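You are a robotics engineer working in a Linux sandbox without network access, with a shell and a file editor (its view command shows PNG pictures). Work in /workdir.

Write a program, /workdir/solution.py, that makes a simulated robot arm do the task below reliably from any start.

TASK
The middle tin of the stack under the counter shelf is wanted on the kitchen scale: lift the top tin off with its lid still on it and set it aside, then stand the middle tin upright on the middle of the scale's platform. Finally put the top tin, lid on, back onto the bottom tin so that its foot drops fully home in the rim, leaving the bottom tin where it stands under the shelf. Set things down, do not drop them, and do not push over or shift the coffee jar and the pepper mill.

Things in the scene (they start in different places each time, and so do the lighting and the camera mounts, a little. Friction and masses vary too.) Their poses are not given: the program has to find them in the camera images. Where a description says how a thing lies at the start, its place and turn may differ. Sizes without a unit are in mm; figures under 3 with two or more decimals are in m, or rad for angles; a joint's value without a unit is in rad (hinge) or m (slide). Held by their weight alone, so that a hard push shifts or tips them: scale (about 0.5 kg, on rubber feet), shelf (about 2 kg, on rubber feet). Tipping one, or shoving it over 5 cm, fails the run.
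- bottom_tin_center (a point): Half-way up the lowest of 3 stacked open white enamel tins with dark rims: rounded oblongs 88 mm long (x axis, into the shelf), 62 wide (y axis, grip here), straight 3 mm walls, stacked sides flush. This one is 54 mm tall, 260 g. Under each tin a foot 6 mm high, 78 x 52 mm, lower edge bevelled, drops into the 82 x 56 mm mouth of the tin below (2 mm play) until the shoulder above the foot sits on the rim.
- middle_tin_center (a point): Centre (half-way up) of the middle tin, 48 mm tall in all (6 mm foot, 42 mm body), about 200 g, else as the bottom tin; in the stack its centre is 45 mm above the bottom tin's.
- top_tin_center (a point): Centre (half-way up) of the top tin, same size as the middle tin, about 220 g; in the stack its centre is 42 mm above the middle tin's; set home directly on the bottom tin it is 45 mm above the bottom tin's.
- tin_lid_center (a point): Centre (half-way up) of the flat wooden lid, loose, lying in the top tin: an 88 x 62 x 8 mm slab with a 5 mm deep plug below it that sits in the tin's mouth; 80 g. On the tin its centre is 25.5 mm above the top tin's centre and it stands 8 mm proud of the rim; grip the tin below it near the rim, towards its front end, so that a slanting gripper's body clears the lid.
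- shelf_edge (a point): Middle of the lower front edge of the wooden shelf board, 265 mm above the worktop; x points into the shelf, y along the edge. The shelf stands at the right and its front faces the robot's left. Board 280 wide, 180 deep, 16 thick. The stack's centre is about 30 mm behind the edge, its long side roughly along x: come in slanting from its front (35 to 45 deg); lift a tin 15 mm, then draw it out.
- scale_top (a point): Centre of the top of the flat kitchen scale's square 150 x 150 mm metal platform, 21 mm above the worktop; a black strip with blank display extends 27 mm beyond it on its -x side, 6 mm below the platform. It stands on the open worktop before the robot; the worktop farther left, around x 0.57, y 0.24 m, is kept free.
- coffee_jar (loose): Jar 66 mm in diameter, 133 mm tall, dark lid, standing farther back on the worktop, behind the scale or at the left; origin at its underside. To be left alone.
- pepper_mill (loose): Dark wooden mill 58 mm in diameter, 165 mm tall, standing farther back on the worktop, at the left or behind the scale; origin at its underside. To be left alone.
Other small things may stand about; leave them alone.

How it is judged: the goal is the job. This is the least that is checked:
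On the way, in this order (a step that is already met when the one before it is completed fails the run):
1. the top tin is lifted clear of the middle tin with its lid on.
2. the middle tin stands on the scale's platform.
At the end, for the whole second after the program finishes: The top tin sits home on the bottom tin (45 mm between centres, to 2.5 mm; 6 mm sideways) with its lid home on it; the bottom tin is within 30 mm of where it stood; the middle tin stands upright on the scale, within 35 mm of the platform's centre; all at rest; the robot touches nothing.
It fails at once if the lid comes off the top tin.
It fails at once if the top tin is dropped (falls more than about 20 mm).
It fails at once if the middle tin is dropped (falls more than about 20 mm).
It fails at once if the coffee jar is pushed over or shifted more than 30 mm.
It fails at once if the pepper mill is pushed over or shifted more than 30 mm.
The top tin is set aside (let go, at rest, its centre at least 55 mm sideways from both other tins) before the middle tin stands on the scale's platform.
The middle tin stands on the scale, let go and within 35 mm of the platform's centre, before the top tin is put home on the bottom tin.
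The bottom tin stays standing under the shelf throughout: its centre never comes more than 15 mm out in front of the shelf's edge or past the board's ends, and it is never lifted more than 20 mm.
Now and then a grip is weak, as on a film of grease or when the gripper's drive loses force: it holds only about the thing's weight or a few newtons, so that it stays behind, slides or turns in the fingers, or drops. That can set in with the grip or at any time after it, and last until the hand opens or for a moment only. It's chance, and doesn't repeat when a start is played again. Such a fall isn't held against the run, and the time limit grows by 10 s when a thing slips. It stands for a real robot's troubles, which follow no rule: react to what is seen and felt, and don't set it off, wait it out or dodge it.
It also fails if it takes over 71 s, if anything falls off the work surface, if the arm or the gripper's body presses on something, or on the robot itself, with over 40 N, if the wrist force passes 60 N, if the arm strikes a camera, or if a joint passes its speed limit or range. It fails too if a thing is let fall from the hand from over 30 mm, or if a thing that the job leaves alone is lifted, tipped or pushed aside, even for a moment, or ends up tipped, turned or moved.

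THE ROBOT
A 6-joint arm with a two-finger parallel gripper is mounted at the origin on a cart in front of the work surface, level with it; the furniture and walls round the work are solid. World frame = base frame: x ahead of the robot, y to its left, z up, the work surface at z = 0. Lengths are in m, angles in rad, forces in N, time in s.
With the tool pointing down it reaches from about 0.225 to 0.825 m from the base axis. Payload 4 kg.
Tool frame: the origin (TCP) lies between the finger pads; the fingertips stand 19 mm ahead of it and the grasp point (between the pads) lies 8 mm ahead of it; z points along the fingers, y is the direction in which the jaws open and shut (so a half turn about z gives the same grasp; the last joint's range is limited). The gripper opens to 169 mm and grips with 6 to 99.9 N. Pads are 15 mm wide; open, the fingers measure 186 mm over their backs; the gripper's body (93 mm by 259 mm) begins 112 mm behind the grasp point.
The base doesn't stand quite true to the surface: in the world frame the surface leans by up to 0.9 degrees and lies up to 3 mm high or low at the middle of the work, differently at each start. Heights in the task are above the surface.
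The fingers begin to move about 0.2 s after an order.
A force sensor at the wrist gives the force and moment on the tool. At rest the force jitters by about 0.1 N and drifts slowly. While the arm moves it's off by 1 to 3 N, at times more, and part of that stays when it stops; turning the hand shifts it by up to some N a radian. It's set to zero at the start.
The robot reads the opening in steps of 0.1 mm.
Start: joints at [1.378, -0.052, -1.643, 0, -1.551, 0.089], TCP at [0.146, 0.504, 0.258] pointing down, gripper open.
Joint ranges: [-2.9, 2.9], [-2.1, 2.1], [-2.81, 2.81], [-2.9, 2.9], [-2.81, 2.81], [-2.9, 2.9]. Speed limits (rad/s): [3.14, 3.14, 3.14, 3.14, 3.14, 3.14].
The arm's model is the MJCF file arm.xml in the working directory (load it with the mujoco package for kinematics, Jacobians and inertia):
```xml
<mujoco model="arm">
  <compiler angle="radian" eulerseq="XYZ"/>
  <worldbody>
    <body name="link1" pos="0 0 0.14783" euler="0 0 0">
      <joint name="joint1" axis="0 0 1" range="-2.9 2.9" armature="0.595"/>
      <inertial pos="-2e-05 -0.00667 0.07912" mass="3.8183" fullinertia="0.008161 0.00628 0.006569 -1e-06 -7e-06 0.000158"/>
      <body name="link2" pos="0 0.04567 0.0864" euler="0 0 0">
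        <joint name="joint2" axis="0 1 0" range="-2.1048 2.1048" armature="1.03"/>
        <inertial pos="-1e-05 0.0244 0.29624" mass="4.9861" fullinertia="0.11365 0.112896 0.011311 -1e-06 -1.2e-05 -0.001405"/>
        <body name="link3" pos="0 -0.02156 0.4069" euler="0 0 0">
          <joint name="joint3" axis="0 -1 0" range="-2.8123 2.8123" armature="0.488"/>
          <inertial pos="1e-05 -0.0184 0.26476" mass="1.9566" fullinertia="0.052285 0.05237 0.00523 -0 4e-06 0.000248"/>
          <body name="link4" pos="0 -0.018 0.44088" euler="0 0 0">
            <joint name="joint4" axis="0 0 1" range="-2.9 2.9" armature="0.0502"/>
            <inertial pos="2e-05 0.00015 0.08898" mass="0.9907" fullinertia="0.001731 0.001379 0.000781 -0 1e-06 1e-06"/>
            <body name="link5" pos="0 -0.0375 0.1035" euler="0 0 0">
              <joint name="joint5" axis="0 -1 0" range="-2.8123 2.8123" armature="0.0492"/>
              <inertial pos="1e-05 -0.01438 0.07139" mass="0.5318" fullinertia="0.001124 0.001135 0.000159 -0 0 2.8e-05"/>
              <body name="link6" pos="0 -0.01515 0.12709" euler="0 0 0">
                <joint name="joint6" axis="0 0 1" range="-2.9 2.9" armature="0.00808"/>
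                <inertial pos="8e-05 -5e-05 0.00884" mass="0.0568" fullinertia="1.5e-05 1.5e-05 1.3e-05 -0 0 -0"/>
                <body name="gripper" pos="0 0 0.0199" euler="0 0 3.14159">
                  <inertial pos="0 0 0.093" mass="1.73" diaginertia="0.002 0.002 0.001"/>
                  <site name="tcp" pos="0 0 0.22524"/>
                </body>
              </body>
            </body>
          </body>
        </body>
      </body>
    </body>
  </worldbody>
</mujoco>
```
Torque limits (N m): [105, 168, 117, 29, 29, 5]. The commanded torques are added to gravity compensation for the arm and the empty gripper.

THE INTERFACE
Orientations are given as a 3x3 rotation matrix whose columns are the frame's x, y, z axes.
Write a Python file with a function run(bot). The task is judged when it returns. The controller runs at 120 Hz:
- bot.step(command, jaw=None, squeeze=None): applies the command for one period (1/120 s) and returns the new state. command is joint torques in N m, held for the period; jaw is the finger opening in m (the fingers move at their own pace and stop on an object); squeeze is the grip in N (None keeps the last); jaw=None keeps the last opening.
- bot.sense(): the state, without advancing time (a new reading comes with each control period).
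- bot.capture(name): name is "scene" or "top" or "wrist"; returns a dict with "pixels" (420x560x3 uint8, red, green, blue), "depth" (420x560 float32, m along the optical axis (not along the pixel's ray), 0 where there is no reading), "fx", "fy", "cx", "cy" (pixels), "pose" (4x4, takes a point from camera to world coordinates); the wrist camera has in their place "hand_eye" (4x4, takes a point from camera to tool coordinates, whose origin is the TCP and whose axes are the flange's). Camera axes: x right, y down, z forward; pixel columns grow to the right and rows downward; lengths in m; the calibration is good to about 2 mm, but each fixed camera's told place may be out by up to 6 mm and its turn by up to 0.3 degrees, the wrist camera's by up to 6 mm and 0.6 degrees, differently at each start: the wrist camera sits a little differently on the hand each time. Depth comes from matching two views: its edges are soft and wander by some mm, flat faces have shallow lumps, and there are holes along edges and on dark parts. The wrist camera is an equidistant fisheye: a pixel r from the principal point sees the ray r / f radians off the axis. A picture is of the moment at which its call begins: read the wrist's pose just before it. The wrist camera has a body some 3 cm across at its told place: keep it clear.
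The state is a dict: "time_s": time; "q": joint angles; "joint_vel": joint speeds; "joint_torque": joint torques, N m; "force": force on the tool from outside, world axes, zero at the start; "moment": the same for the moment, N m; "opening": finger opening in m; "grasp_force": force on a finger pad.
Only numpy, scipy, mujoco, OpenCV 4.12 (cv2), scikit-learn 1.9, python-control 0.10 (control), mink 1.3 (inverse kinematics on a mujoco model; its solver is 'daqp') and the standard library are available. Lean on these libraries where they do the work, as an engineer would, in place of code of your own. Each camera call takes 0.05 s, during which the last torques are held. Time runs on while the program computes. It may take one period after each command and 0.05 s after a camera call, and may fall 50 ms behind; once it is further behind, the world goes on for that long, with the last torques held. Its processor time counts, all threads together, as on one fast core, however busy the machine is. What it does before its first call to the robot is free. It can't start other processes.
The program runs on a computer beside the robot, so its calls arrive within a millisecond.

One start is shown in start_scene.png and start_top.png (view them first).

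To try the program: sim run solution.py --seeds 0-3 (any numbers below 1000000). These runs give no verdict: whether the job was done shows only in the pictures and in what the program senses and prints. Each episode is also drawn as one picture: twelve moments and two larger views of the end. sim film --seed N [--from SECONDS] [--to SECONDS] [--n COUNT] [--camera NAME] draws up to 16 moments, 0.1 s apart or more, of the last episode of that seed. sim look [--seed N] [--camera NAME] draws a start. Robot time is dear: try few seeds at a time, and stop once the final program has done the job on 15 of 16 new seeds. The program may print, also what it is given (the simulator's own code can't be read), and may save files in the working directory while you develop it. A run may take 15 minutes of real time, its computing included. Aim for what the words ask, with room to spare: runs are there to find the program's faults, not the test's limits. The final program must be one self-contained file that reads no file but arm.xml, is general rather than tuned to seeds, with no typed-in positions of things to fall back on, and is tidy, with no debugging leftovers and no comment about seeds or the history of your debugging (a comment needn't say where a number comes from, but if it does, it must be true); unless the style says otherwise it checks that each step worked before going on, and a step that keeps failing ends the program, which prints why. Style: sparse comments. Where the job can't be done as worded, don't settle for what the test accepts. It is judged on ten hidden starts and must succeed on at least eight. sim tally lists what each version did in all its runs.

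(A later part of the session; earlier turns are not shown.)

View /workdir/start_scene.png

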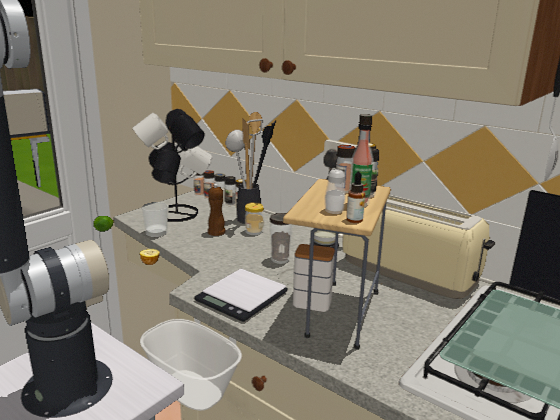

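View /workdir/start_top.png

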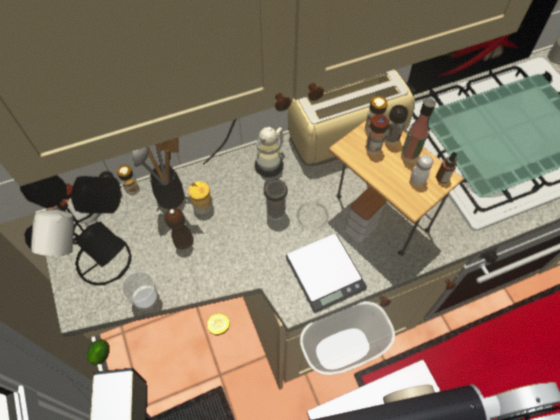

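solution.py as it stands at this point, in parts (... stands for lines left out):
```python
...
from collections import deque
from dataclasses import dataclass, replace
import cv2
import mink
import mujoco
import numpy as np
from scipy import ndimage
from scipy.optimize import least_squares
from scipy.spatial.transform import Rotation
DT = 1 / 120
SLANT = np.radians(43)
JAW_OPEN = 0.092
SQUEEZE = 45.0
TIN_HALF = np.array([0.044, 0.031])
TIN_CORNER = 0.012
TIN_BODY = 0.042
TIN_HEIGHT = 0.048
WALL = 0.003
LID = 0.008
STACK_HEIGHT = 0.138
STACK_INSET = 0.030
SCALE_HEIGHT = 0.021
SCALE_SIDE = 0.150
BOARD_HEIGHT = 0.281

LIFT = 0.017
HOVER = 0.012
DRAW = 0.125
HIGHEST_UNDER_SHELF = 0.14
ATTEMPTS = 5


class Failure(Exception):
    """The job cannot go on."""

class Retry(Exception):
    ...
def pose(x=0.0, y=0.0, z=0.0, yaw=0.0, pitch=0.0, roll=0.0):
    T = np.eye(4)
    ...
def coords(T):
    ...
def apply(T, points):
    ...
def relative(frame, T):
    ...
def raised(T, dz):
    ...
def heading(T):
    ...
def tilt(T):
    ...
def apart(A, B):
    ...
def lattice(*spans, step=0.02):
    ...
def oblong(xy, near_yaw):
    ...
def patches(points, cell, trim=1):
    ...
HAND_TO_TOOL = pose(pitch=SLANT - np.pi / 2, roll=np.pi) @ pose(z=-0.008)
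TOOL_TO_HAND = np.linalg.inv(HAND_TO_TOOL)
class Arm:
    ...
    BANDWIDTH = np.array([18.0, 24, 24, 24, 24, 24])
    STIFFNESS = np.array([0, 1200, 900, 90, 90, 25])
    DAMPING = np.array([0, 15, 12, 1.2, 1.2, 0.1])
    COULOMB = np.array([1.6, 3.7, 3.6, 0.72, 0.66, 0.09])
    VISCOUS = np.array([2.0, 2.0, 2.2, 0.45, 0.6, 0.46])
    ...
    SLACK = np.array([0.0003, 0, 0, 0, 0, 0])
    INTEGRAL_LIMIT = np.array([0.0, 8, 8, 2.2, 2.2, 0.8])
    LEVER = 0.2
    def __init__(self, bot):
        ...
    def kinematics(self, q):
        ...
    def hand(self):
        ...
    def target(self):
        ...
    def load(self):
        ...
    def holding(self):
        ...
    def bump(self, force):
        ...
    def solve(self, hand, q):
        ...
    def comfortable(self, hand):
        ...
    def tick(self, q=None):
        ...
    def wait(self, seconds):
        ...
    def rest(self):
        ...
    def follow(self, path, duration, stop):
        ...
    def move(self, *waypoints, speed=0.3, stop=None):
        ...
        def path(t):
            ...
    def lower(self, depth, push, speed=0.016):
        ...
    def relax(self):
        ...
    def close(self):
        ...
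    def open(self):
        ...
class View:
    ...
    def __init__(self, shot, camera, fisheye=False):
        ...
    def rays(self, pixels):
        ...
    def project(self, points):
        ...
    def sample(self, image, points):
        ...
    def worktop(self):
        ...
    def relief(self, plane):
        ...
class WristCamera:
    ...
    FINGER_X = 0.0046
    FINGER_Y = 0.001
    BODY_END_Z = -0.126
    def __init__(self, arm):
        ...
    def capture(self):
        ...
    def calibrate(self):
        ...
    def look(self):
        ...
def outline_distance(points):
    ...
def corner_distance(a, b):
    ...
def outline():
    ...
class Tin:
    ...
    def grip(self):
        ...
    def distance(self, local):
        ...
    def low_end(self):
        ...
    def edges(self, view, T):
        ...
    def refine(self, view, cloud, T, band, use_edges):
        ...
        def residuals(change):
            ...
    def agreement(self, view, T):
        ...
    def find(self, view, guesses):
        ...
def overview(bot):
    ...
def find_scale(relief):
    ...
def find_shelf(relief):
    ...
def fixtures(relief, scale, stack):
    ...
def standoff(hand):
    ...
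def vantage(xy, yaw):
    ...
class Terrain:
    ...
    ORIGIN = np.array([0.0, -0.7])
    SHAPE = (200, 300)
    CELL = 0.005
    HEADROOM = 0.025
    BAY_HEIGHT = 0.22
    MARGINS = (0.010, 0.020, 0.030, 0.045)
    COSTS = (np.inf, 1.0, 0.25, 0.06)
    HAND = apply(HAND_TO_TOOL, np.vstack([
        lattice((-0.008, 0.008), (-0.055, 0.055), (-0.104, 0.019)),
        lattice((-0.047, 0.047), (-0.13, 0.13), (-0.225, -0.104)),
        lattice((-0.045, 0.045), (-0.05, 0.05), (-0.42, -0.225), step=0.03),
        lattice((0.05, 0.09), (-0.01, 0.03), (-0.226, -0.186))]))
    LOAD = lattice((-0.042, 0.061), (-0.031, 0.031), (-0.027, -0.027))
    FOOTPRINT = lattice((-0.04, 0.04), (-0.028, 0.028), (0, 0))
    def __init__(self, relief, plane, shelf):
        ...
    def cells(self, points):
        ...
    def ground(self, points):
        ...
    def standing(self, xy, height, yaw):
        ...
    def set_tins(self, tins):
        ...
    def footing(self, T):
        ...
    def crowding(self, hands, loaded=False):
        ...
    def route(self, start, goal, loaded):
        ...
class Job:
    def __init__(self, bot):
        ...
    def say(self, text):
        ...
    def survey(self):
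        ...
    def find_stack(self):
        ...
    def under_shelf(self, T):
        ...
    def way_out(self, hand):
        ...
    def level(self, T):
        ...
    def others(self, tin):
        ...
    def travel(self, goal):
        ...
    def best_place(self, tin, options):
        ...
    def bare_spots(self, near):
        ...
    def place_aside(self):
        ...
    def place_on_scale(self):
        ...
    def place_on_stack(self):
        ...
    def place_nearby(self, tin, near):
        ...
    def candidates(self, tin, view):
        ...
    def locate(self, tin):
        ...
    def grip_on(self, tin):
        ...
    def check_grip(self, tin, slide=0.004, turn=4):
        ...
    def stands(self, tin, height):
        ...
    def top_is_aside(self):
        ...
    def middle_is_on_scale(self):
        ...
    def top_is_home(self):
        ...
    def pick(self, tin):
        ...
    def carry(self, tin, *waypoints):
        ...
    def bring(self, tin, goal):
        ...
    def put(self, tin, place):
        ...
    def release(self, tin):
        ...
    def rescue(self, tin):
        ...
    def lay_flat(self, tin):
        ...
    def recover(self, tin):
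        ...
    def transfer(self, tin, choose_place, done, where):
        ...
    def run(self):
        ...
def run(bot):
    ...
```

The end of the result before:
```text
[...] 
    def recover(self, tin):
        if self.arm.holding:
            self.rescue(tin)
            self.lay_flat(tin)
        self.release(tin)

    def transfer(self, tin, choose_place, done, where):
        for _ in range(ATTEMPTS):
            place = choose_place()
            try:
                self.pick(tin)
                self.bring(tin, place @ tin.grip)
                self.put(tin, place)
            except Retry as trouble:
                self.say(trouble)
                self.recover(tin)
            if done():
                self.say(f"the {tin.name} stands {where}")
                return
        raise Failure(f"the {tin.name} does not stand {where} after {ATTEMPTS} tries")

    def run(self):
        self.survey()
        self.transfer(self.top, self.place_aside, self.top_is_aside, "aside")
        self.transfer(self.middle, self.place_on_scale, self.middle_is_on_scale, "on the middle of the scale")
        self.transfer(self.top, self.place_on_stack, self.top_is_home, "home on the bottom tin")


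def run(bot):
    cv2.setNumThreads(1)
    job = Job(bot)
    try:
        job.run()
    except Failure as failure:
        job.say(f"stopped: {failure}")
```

```bash
cd /workdir; sed -i 's/^HIGHEST_UNDER_SHELF = 0.14$/HIGHEST_UNDER_SHELF = 0.143/' solution.py; sim run solution.py --seeds 100-105
```

```text
seed 100: ran (38.32 s, 0.16 s of it while the program computed)
  peaks (forces smoothed over 0.04 s; joint_speed as a share of its limit): {'wrist_N': 4.94, 'joint_speed': 0.48}
  printed:
     15.2 s: the top tin stands aside
     25.1 s: the middle tin stands on the middle of the scale
     37.0 s: the top tin stands home on the bottom tin
seed 101: ran (39.96 s, 0.34 s of it while the program computed)
  peaks (forces smoothed over 0.04 s; joint_speed as a share of its limit): {'wrist_N': 4.64, 'joint_speed': 0.38}
  printed:
     15.6 s: the top tin stands aside
     25.5 s: the middle tin stands on the middle of the scale
     38.6 s: the top tin stands home on the bottom tin
seed 102: ran (41.85 s, 0.26 s of it while the program computed)
  peaks (forces smoothed over 0.04 s; joint_speed as a share of its limit): {'wrist_N': 4.22, 'joint_speed': 0.41}
  printed:
     15.5 s: the top tin stands aside
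     26.2 s: the middle tin stands on the middle of the scale
     40.5 s: the top tin stands home on the bottom tin
seed 103: ran (41.86 s, 0.53 s of it while the program computed)
  peaks (forces smoothed over 0.04 s; joint_speed as a share of its limit): {'wrist_N': 4.41, 'joint_speed': 0.49}
  printed:
     16.2 s: the top tin stands aside
     26.5 s: the middle tin stands on the middle of the scale
     40.5 s: the top tin stands home on the bottom tin
seed 104: ran (41.4 s, 0.37 s of it while the program computed)
  peaks (forces smoothed over 0.04 s; joint_speed as a share of its limit): {'wrist_N': 4.2, 'joint_speed': 0.38}
  printed:
     16.1 s: the top tin stands aside
     26.4 s: the middle tin stands on the middle of the scale
     40.0 s: the top tin stands home on the bottom tin
seed 105: ran (38.44 s, 0.17 s of it while the program computed)
  peaks (forces smoothed over 0.04 s; joint_speed as a share of its limit): {'wrist_N': 4.24, 'joint_speed': 0.47}
  printed:
     15.3 s: the top tin stands aside
     25.2 s: the middle tin stands on the middle of the scale
     37.1 s: the top tin stands home on the bottom tin
seed 100 drawn, picture: /workdir/pics/film_58_100.png
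seed 101 drawn, picture: /workdir/pics/film_58_101.png
seed 102 drawn, picture: /workdir/pics/film_58_102.png
seed 103 drawn, picture: /workdir/pics/film_58_103.png
seed 104 drawn, picture: /workdir/pics/film_58_104.png
seed 105 drawn, picture: /workdir/pics/film_58_105.png
6 run
```

```bash
cd /workdir; sim run solution.py --seeds 106-110 | grep -v drawn
```

```text
seed 106: ran (42.88 s, 0.42 s of it while the program computed)
  peaks (forces smoothed over 0.04 s; joint_speed as a share of its limit): {'wrist_N': 3.94, 'joint_speed': 0.45}
  printed:
     16.8 s: the top tin stands aside
     27.3 s: the middle tin stands on the middle of the scale
     41.5 s: the top tin stands home on the bottom tin
seed 107: ran (46.22 s, 0.4 s of it while the program computed)
  peaks (forces smoothed over 0.04 s; joint_speed as a share of its limit): {'wrist_N': 3.9, 'joint_speed': 0.41}
  printed:
     16.4 s: the top tin stands aside
     26.8 s: the middle tin stands on the middle of the scale
     32.6 s: the fingers have no firm hold of the top tin
     44.9 s: the top tin stands home on the bottom tin
seed 108: ran (39.64 s, 0.28 s of it while the program computed)
  peaks (forces smoothed over 0.04 s; joint_speed as a share of its limit): {'wrist_N': 4.5, 'joint_speed': 0.39}
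  printed:
     15.9 s: the top tin stands aside
     26.0 s: the middle tin stands on the middle of the scale
     38.3 s: the top tin stands home on the bottom tin
seed 109: ran (38.34 s, 0.16 s of it while the program computed)
  peaks (forces smoothed over 0.04 s; joint_speed as a share of its limit): {'wrist_N': 4.04, 'joint_speed': 0.41}
  printed:
     15.2 s: the top tin stands aside
     25.0 s: the middle tin stands on the middle of the scale
     37.0 s: the top tin stands home on the bottom tin
seed 110: ran (38.76 s, 0.22 s of it while the program computed)
  peaks (forces smoothed over 0.04 s; joint_speed as a share of its limit): {'wrist_N': 5.11, 'joint_speed': 0.52}
  printed:
     15.0 s: the top tin stands aside
     25.4 s: the middle tin stands on the middle of the scale
     37.4 s: the top tin stands home on the bottom tin
5 run
```

```bash
cd /workdir; sim run solution.py --seeds 111-115 | grep -v drawn; sim tally | tail -9; python - <<'E'
import cv2,glob,numpy as np
for k,r in enumerate((range(100,108),range(108,116))):
    ims=[]
    for s in r:
        im=cv2.imread(glob.glob('pics/film_*_%d.png'%s)[0]);a=np.hstack([im[760:1060,200:400],im[770:1070,760:1140]]);cv2.putText(a,str(s),(5,290),0,.8,(0,255,255),2);ims.append(a)
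    cv2.imwrite('dev/e%d.png'%k,np.vstack([np.hstack(ims[i:i+2]) for i in range(0,8,2)]))
E
```

```text
seed 111: ran (40.32 s, 0.15 s of it while the program computed)
  peaks (forces smoothed over 0.04 s; joint_speed as a share of its limit): {'wrist_N': 4.1, 'joint_speed': 0.4}
  printed:
     15.3 s: the top tin stands aside
     25.5 s: the middle tin stands on the middle of the scale
     39.0 s: the top tin stands home on the bottom tin
seed 112: ran (43.61 s, 0.47 s of it while the program computed)
  peaks (forces smoothed over 0.04 s; joint_speed as a share of its limit): {'wrist_N': 4.61, 'joint_speed': 0.43}
  printed:
     16.2 s: the top tin stands aside
     27.6 s: the middle tin stands on the middle of the scale
     42.3 s: the top tin stands home on the bottom tin
seed 113: ran (40.1 s, 0.2 s of it while the program computed)
  peaks (forces smoothed over 0.04 s; joint_speed as a share of its limit): {'wrist_N': 5.02, 'joint_speed': 0.43}
  printed:
     16.1 s: the top tin stands aside
     26.1 s: the middle tin stands on the middle of the scale
     38.8 s: the top tin stands home on the bottom tin
seed 114: ran (39.15 s, 0.12 s of it while the program computed)
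  peaks (forces smoothed over 0.04 s; joint_speed as a share of its limit): {'wrist_N': 3.88, 'joint_speed': 0.37}
  printed:
     14.8 s: the top tin stands aside
     24.8 s: the middle tin stands on the middle of the scale
     37.8 s: the top tin stands home on the bottom tin
seed 115: ran (49.76 s, 0.44 s of it while the program computed)
  peaks (forces smoothed over 0.04 s; joint_speed as a share of its limit): {'wrist_N': 4.95, 'joint_speed': 0.39}
  printed:
      8.5 s: the top tin slid 2 mm and turned 5 deg in the fingers
     21.4 s: the top tin stands aside
     31.3 s: the middle tin stands on the middle of the scale
     36.6 s: the fingers have no firm hold of the top tin
     48.4 s: the top tin stands home on the bottom tin
5 run
version 8, dev/rec.py: 1 runs, on seeds 10; peak wrist force 7 N, highest fall 4 mm, largest shift of a thing to be left alone 0 mm
version 9, dev/rec.py: 1 runs, on seeds 11; peak wrist force 9 N, highest fall 2 mm, largest shift of a thing to be left alone 0 mm
version 10, dev/rec.py: 1 runs, on seeds 12; peak wrist force 6 N, highest fall 106 mm, largest shift of a thing to be left alone 0 mm
version 11, dev/rec.py: 1 runs, on seeds 13; peak wrist force 6 N, highest fall 3 mm, largest shift of a thing to be left alone 11 mm
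version 12, dev/rec.py: 1 runs, on seeds 14; peak wrist force 4 N, highest fall 24 mm, largest shift of a thing to be left alone 0 mm
version 13, dev/rec.py: 6 runs, on seeds 12-17; peak wrist force 11 N, highest fall 4 mm, largest shift of a thing to be left alone 23 mm
version 14, dev/rec.py: 1 runs, on seeds 13; peak wrist force 7 N, highest fall 4 mm, largest shift of a thing to be left alone 0 mm
version 15, dev/rec.py: 2 runs, on seeds 2,12; peak wrist force 5 N, highest fall 2 mm, largest shift of a thing to be left alone 1 mm
version 16, solution.py as it stands: 16 runs, on seeds 100-115; peak wrist force 5 N, highest fall 2 mm, largest shift of a thing to be left alone 1 mm
```

View /workdir/dev/e0.png

View /workdir/dev/e1.png

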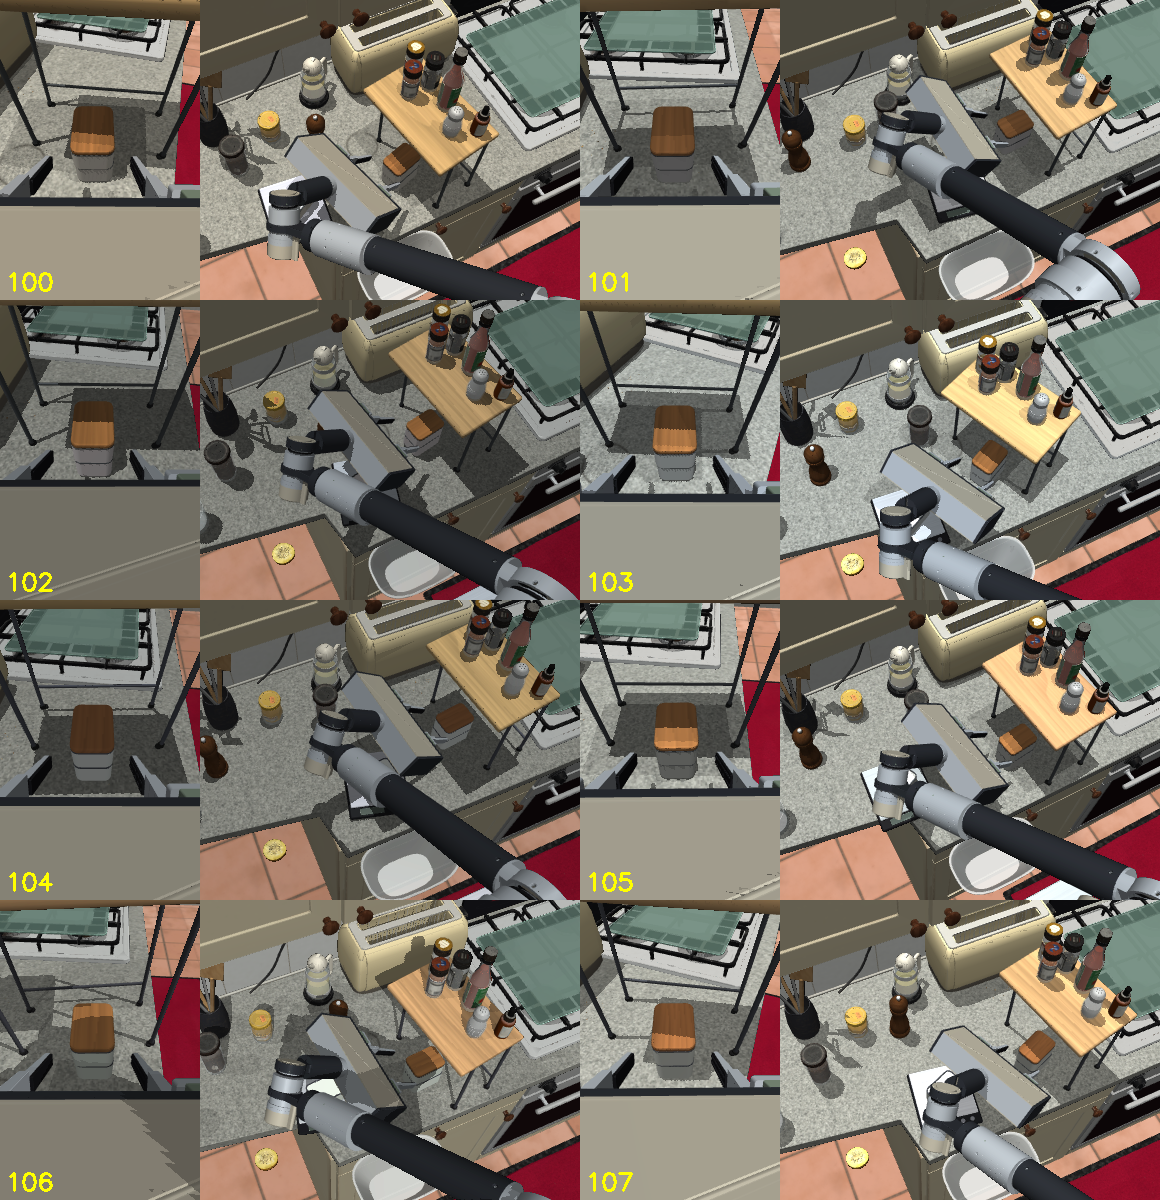

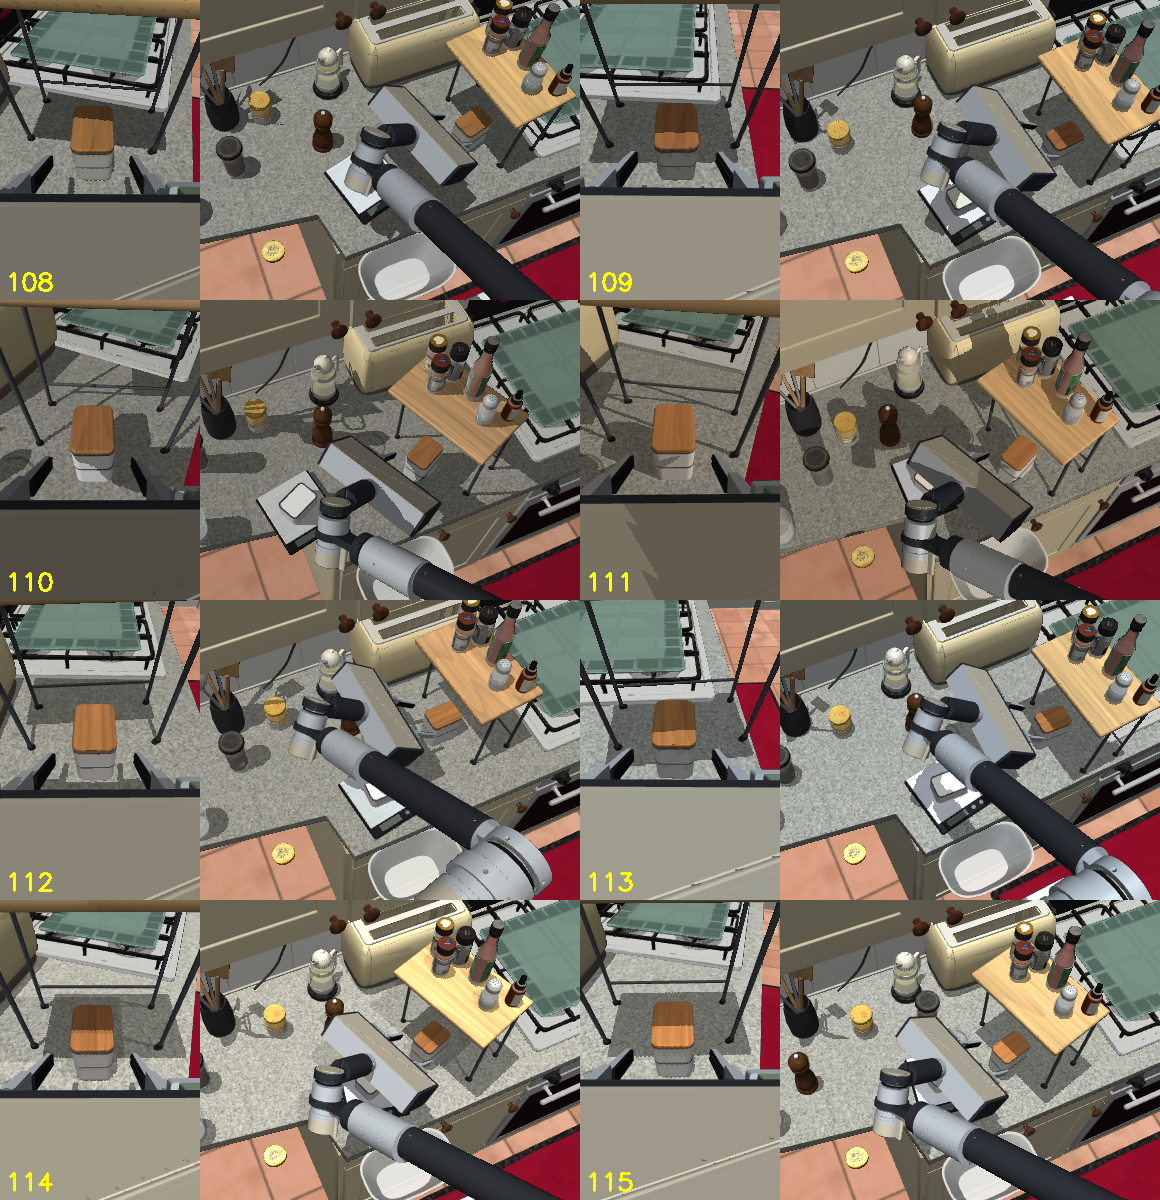

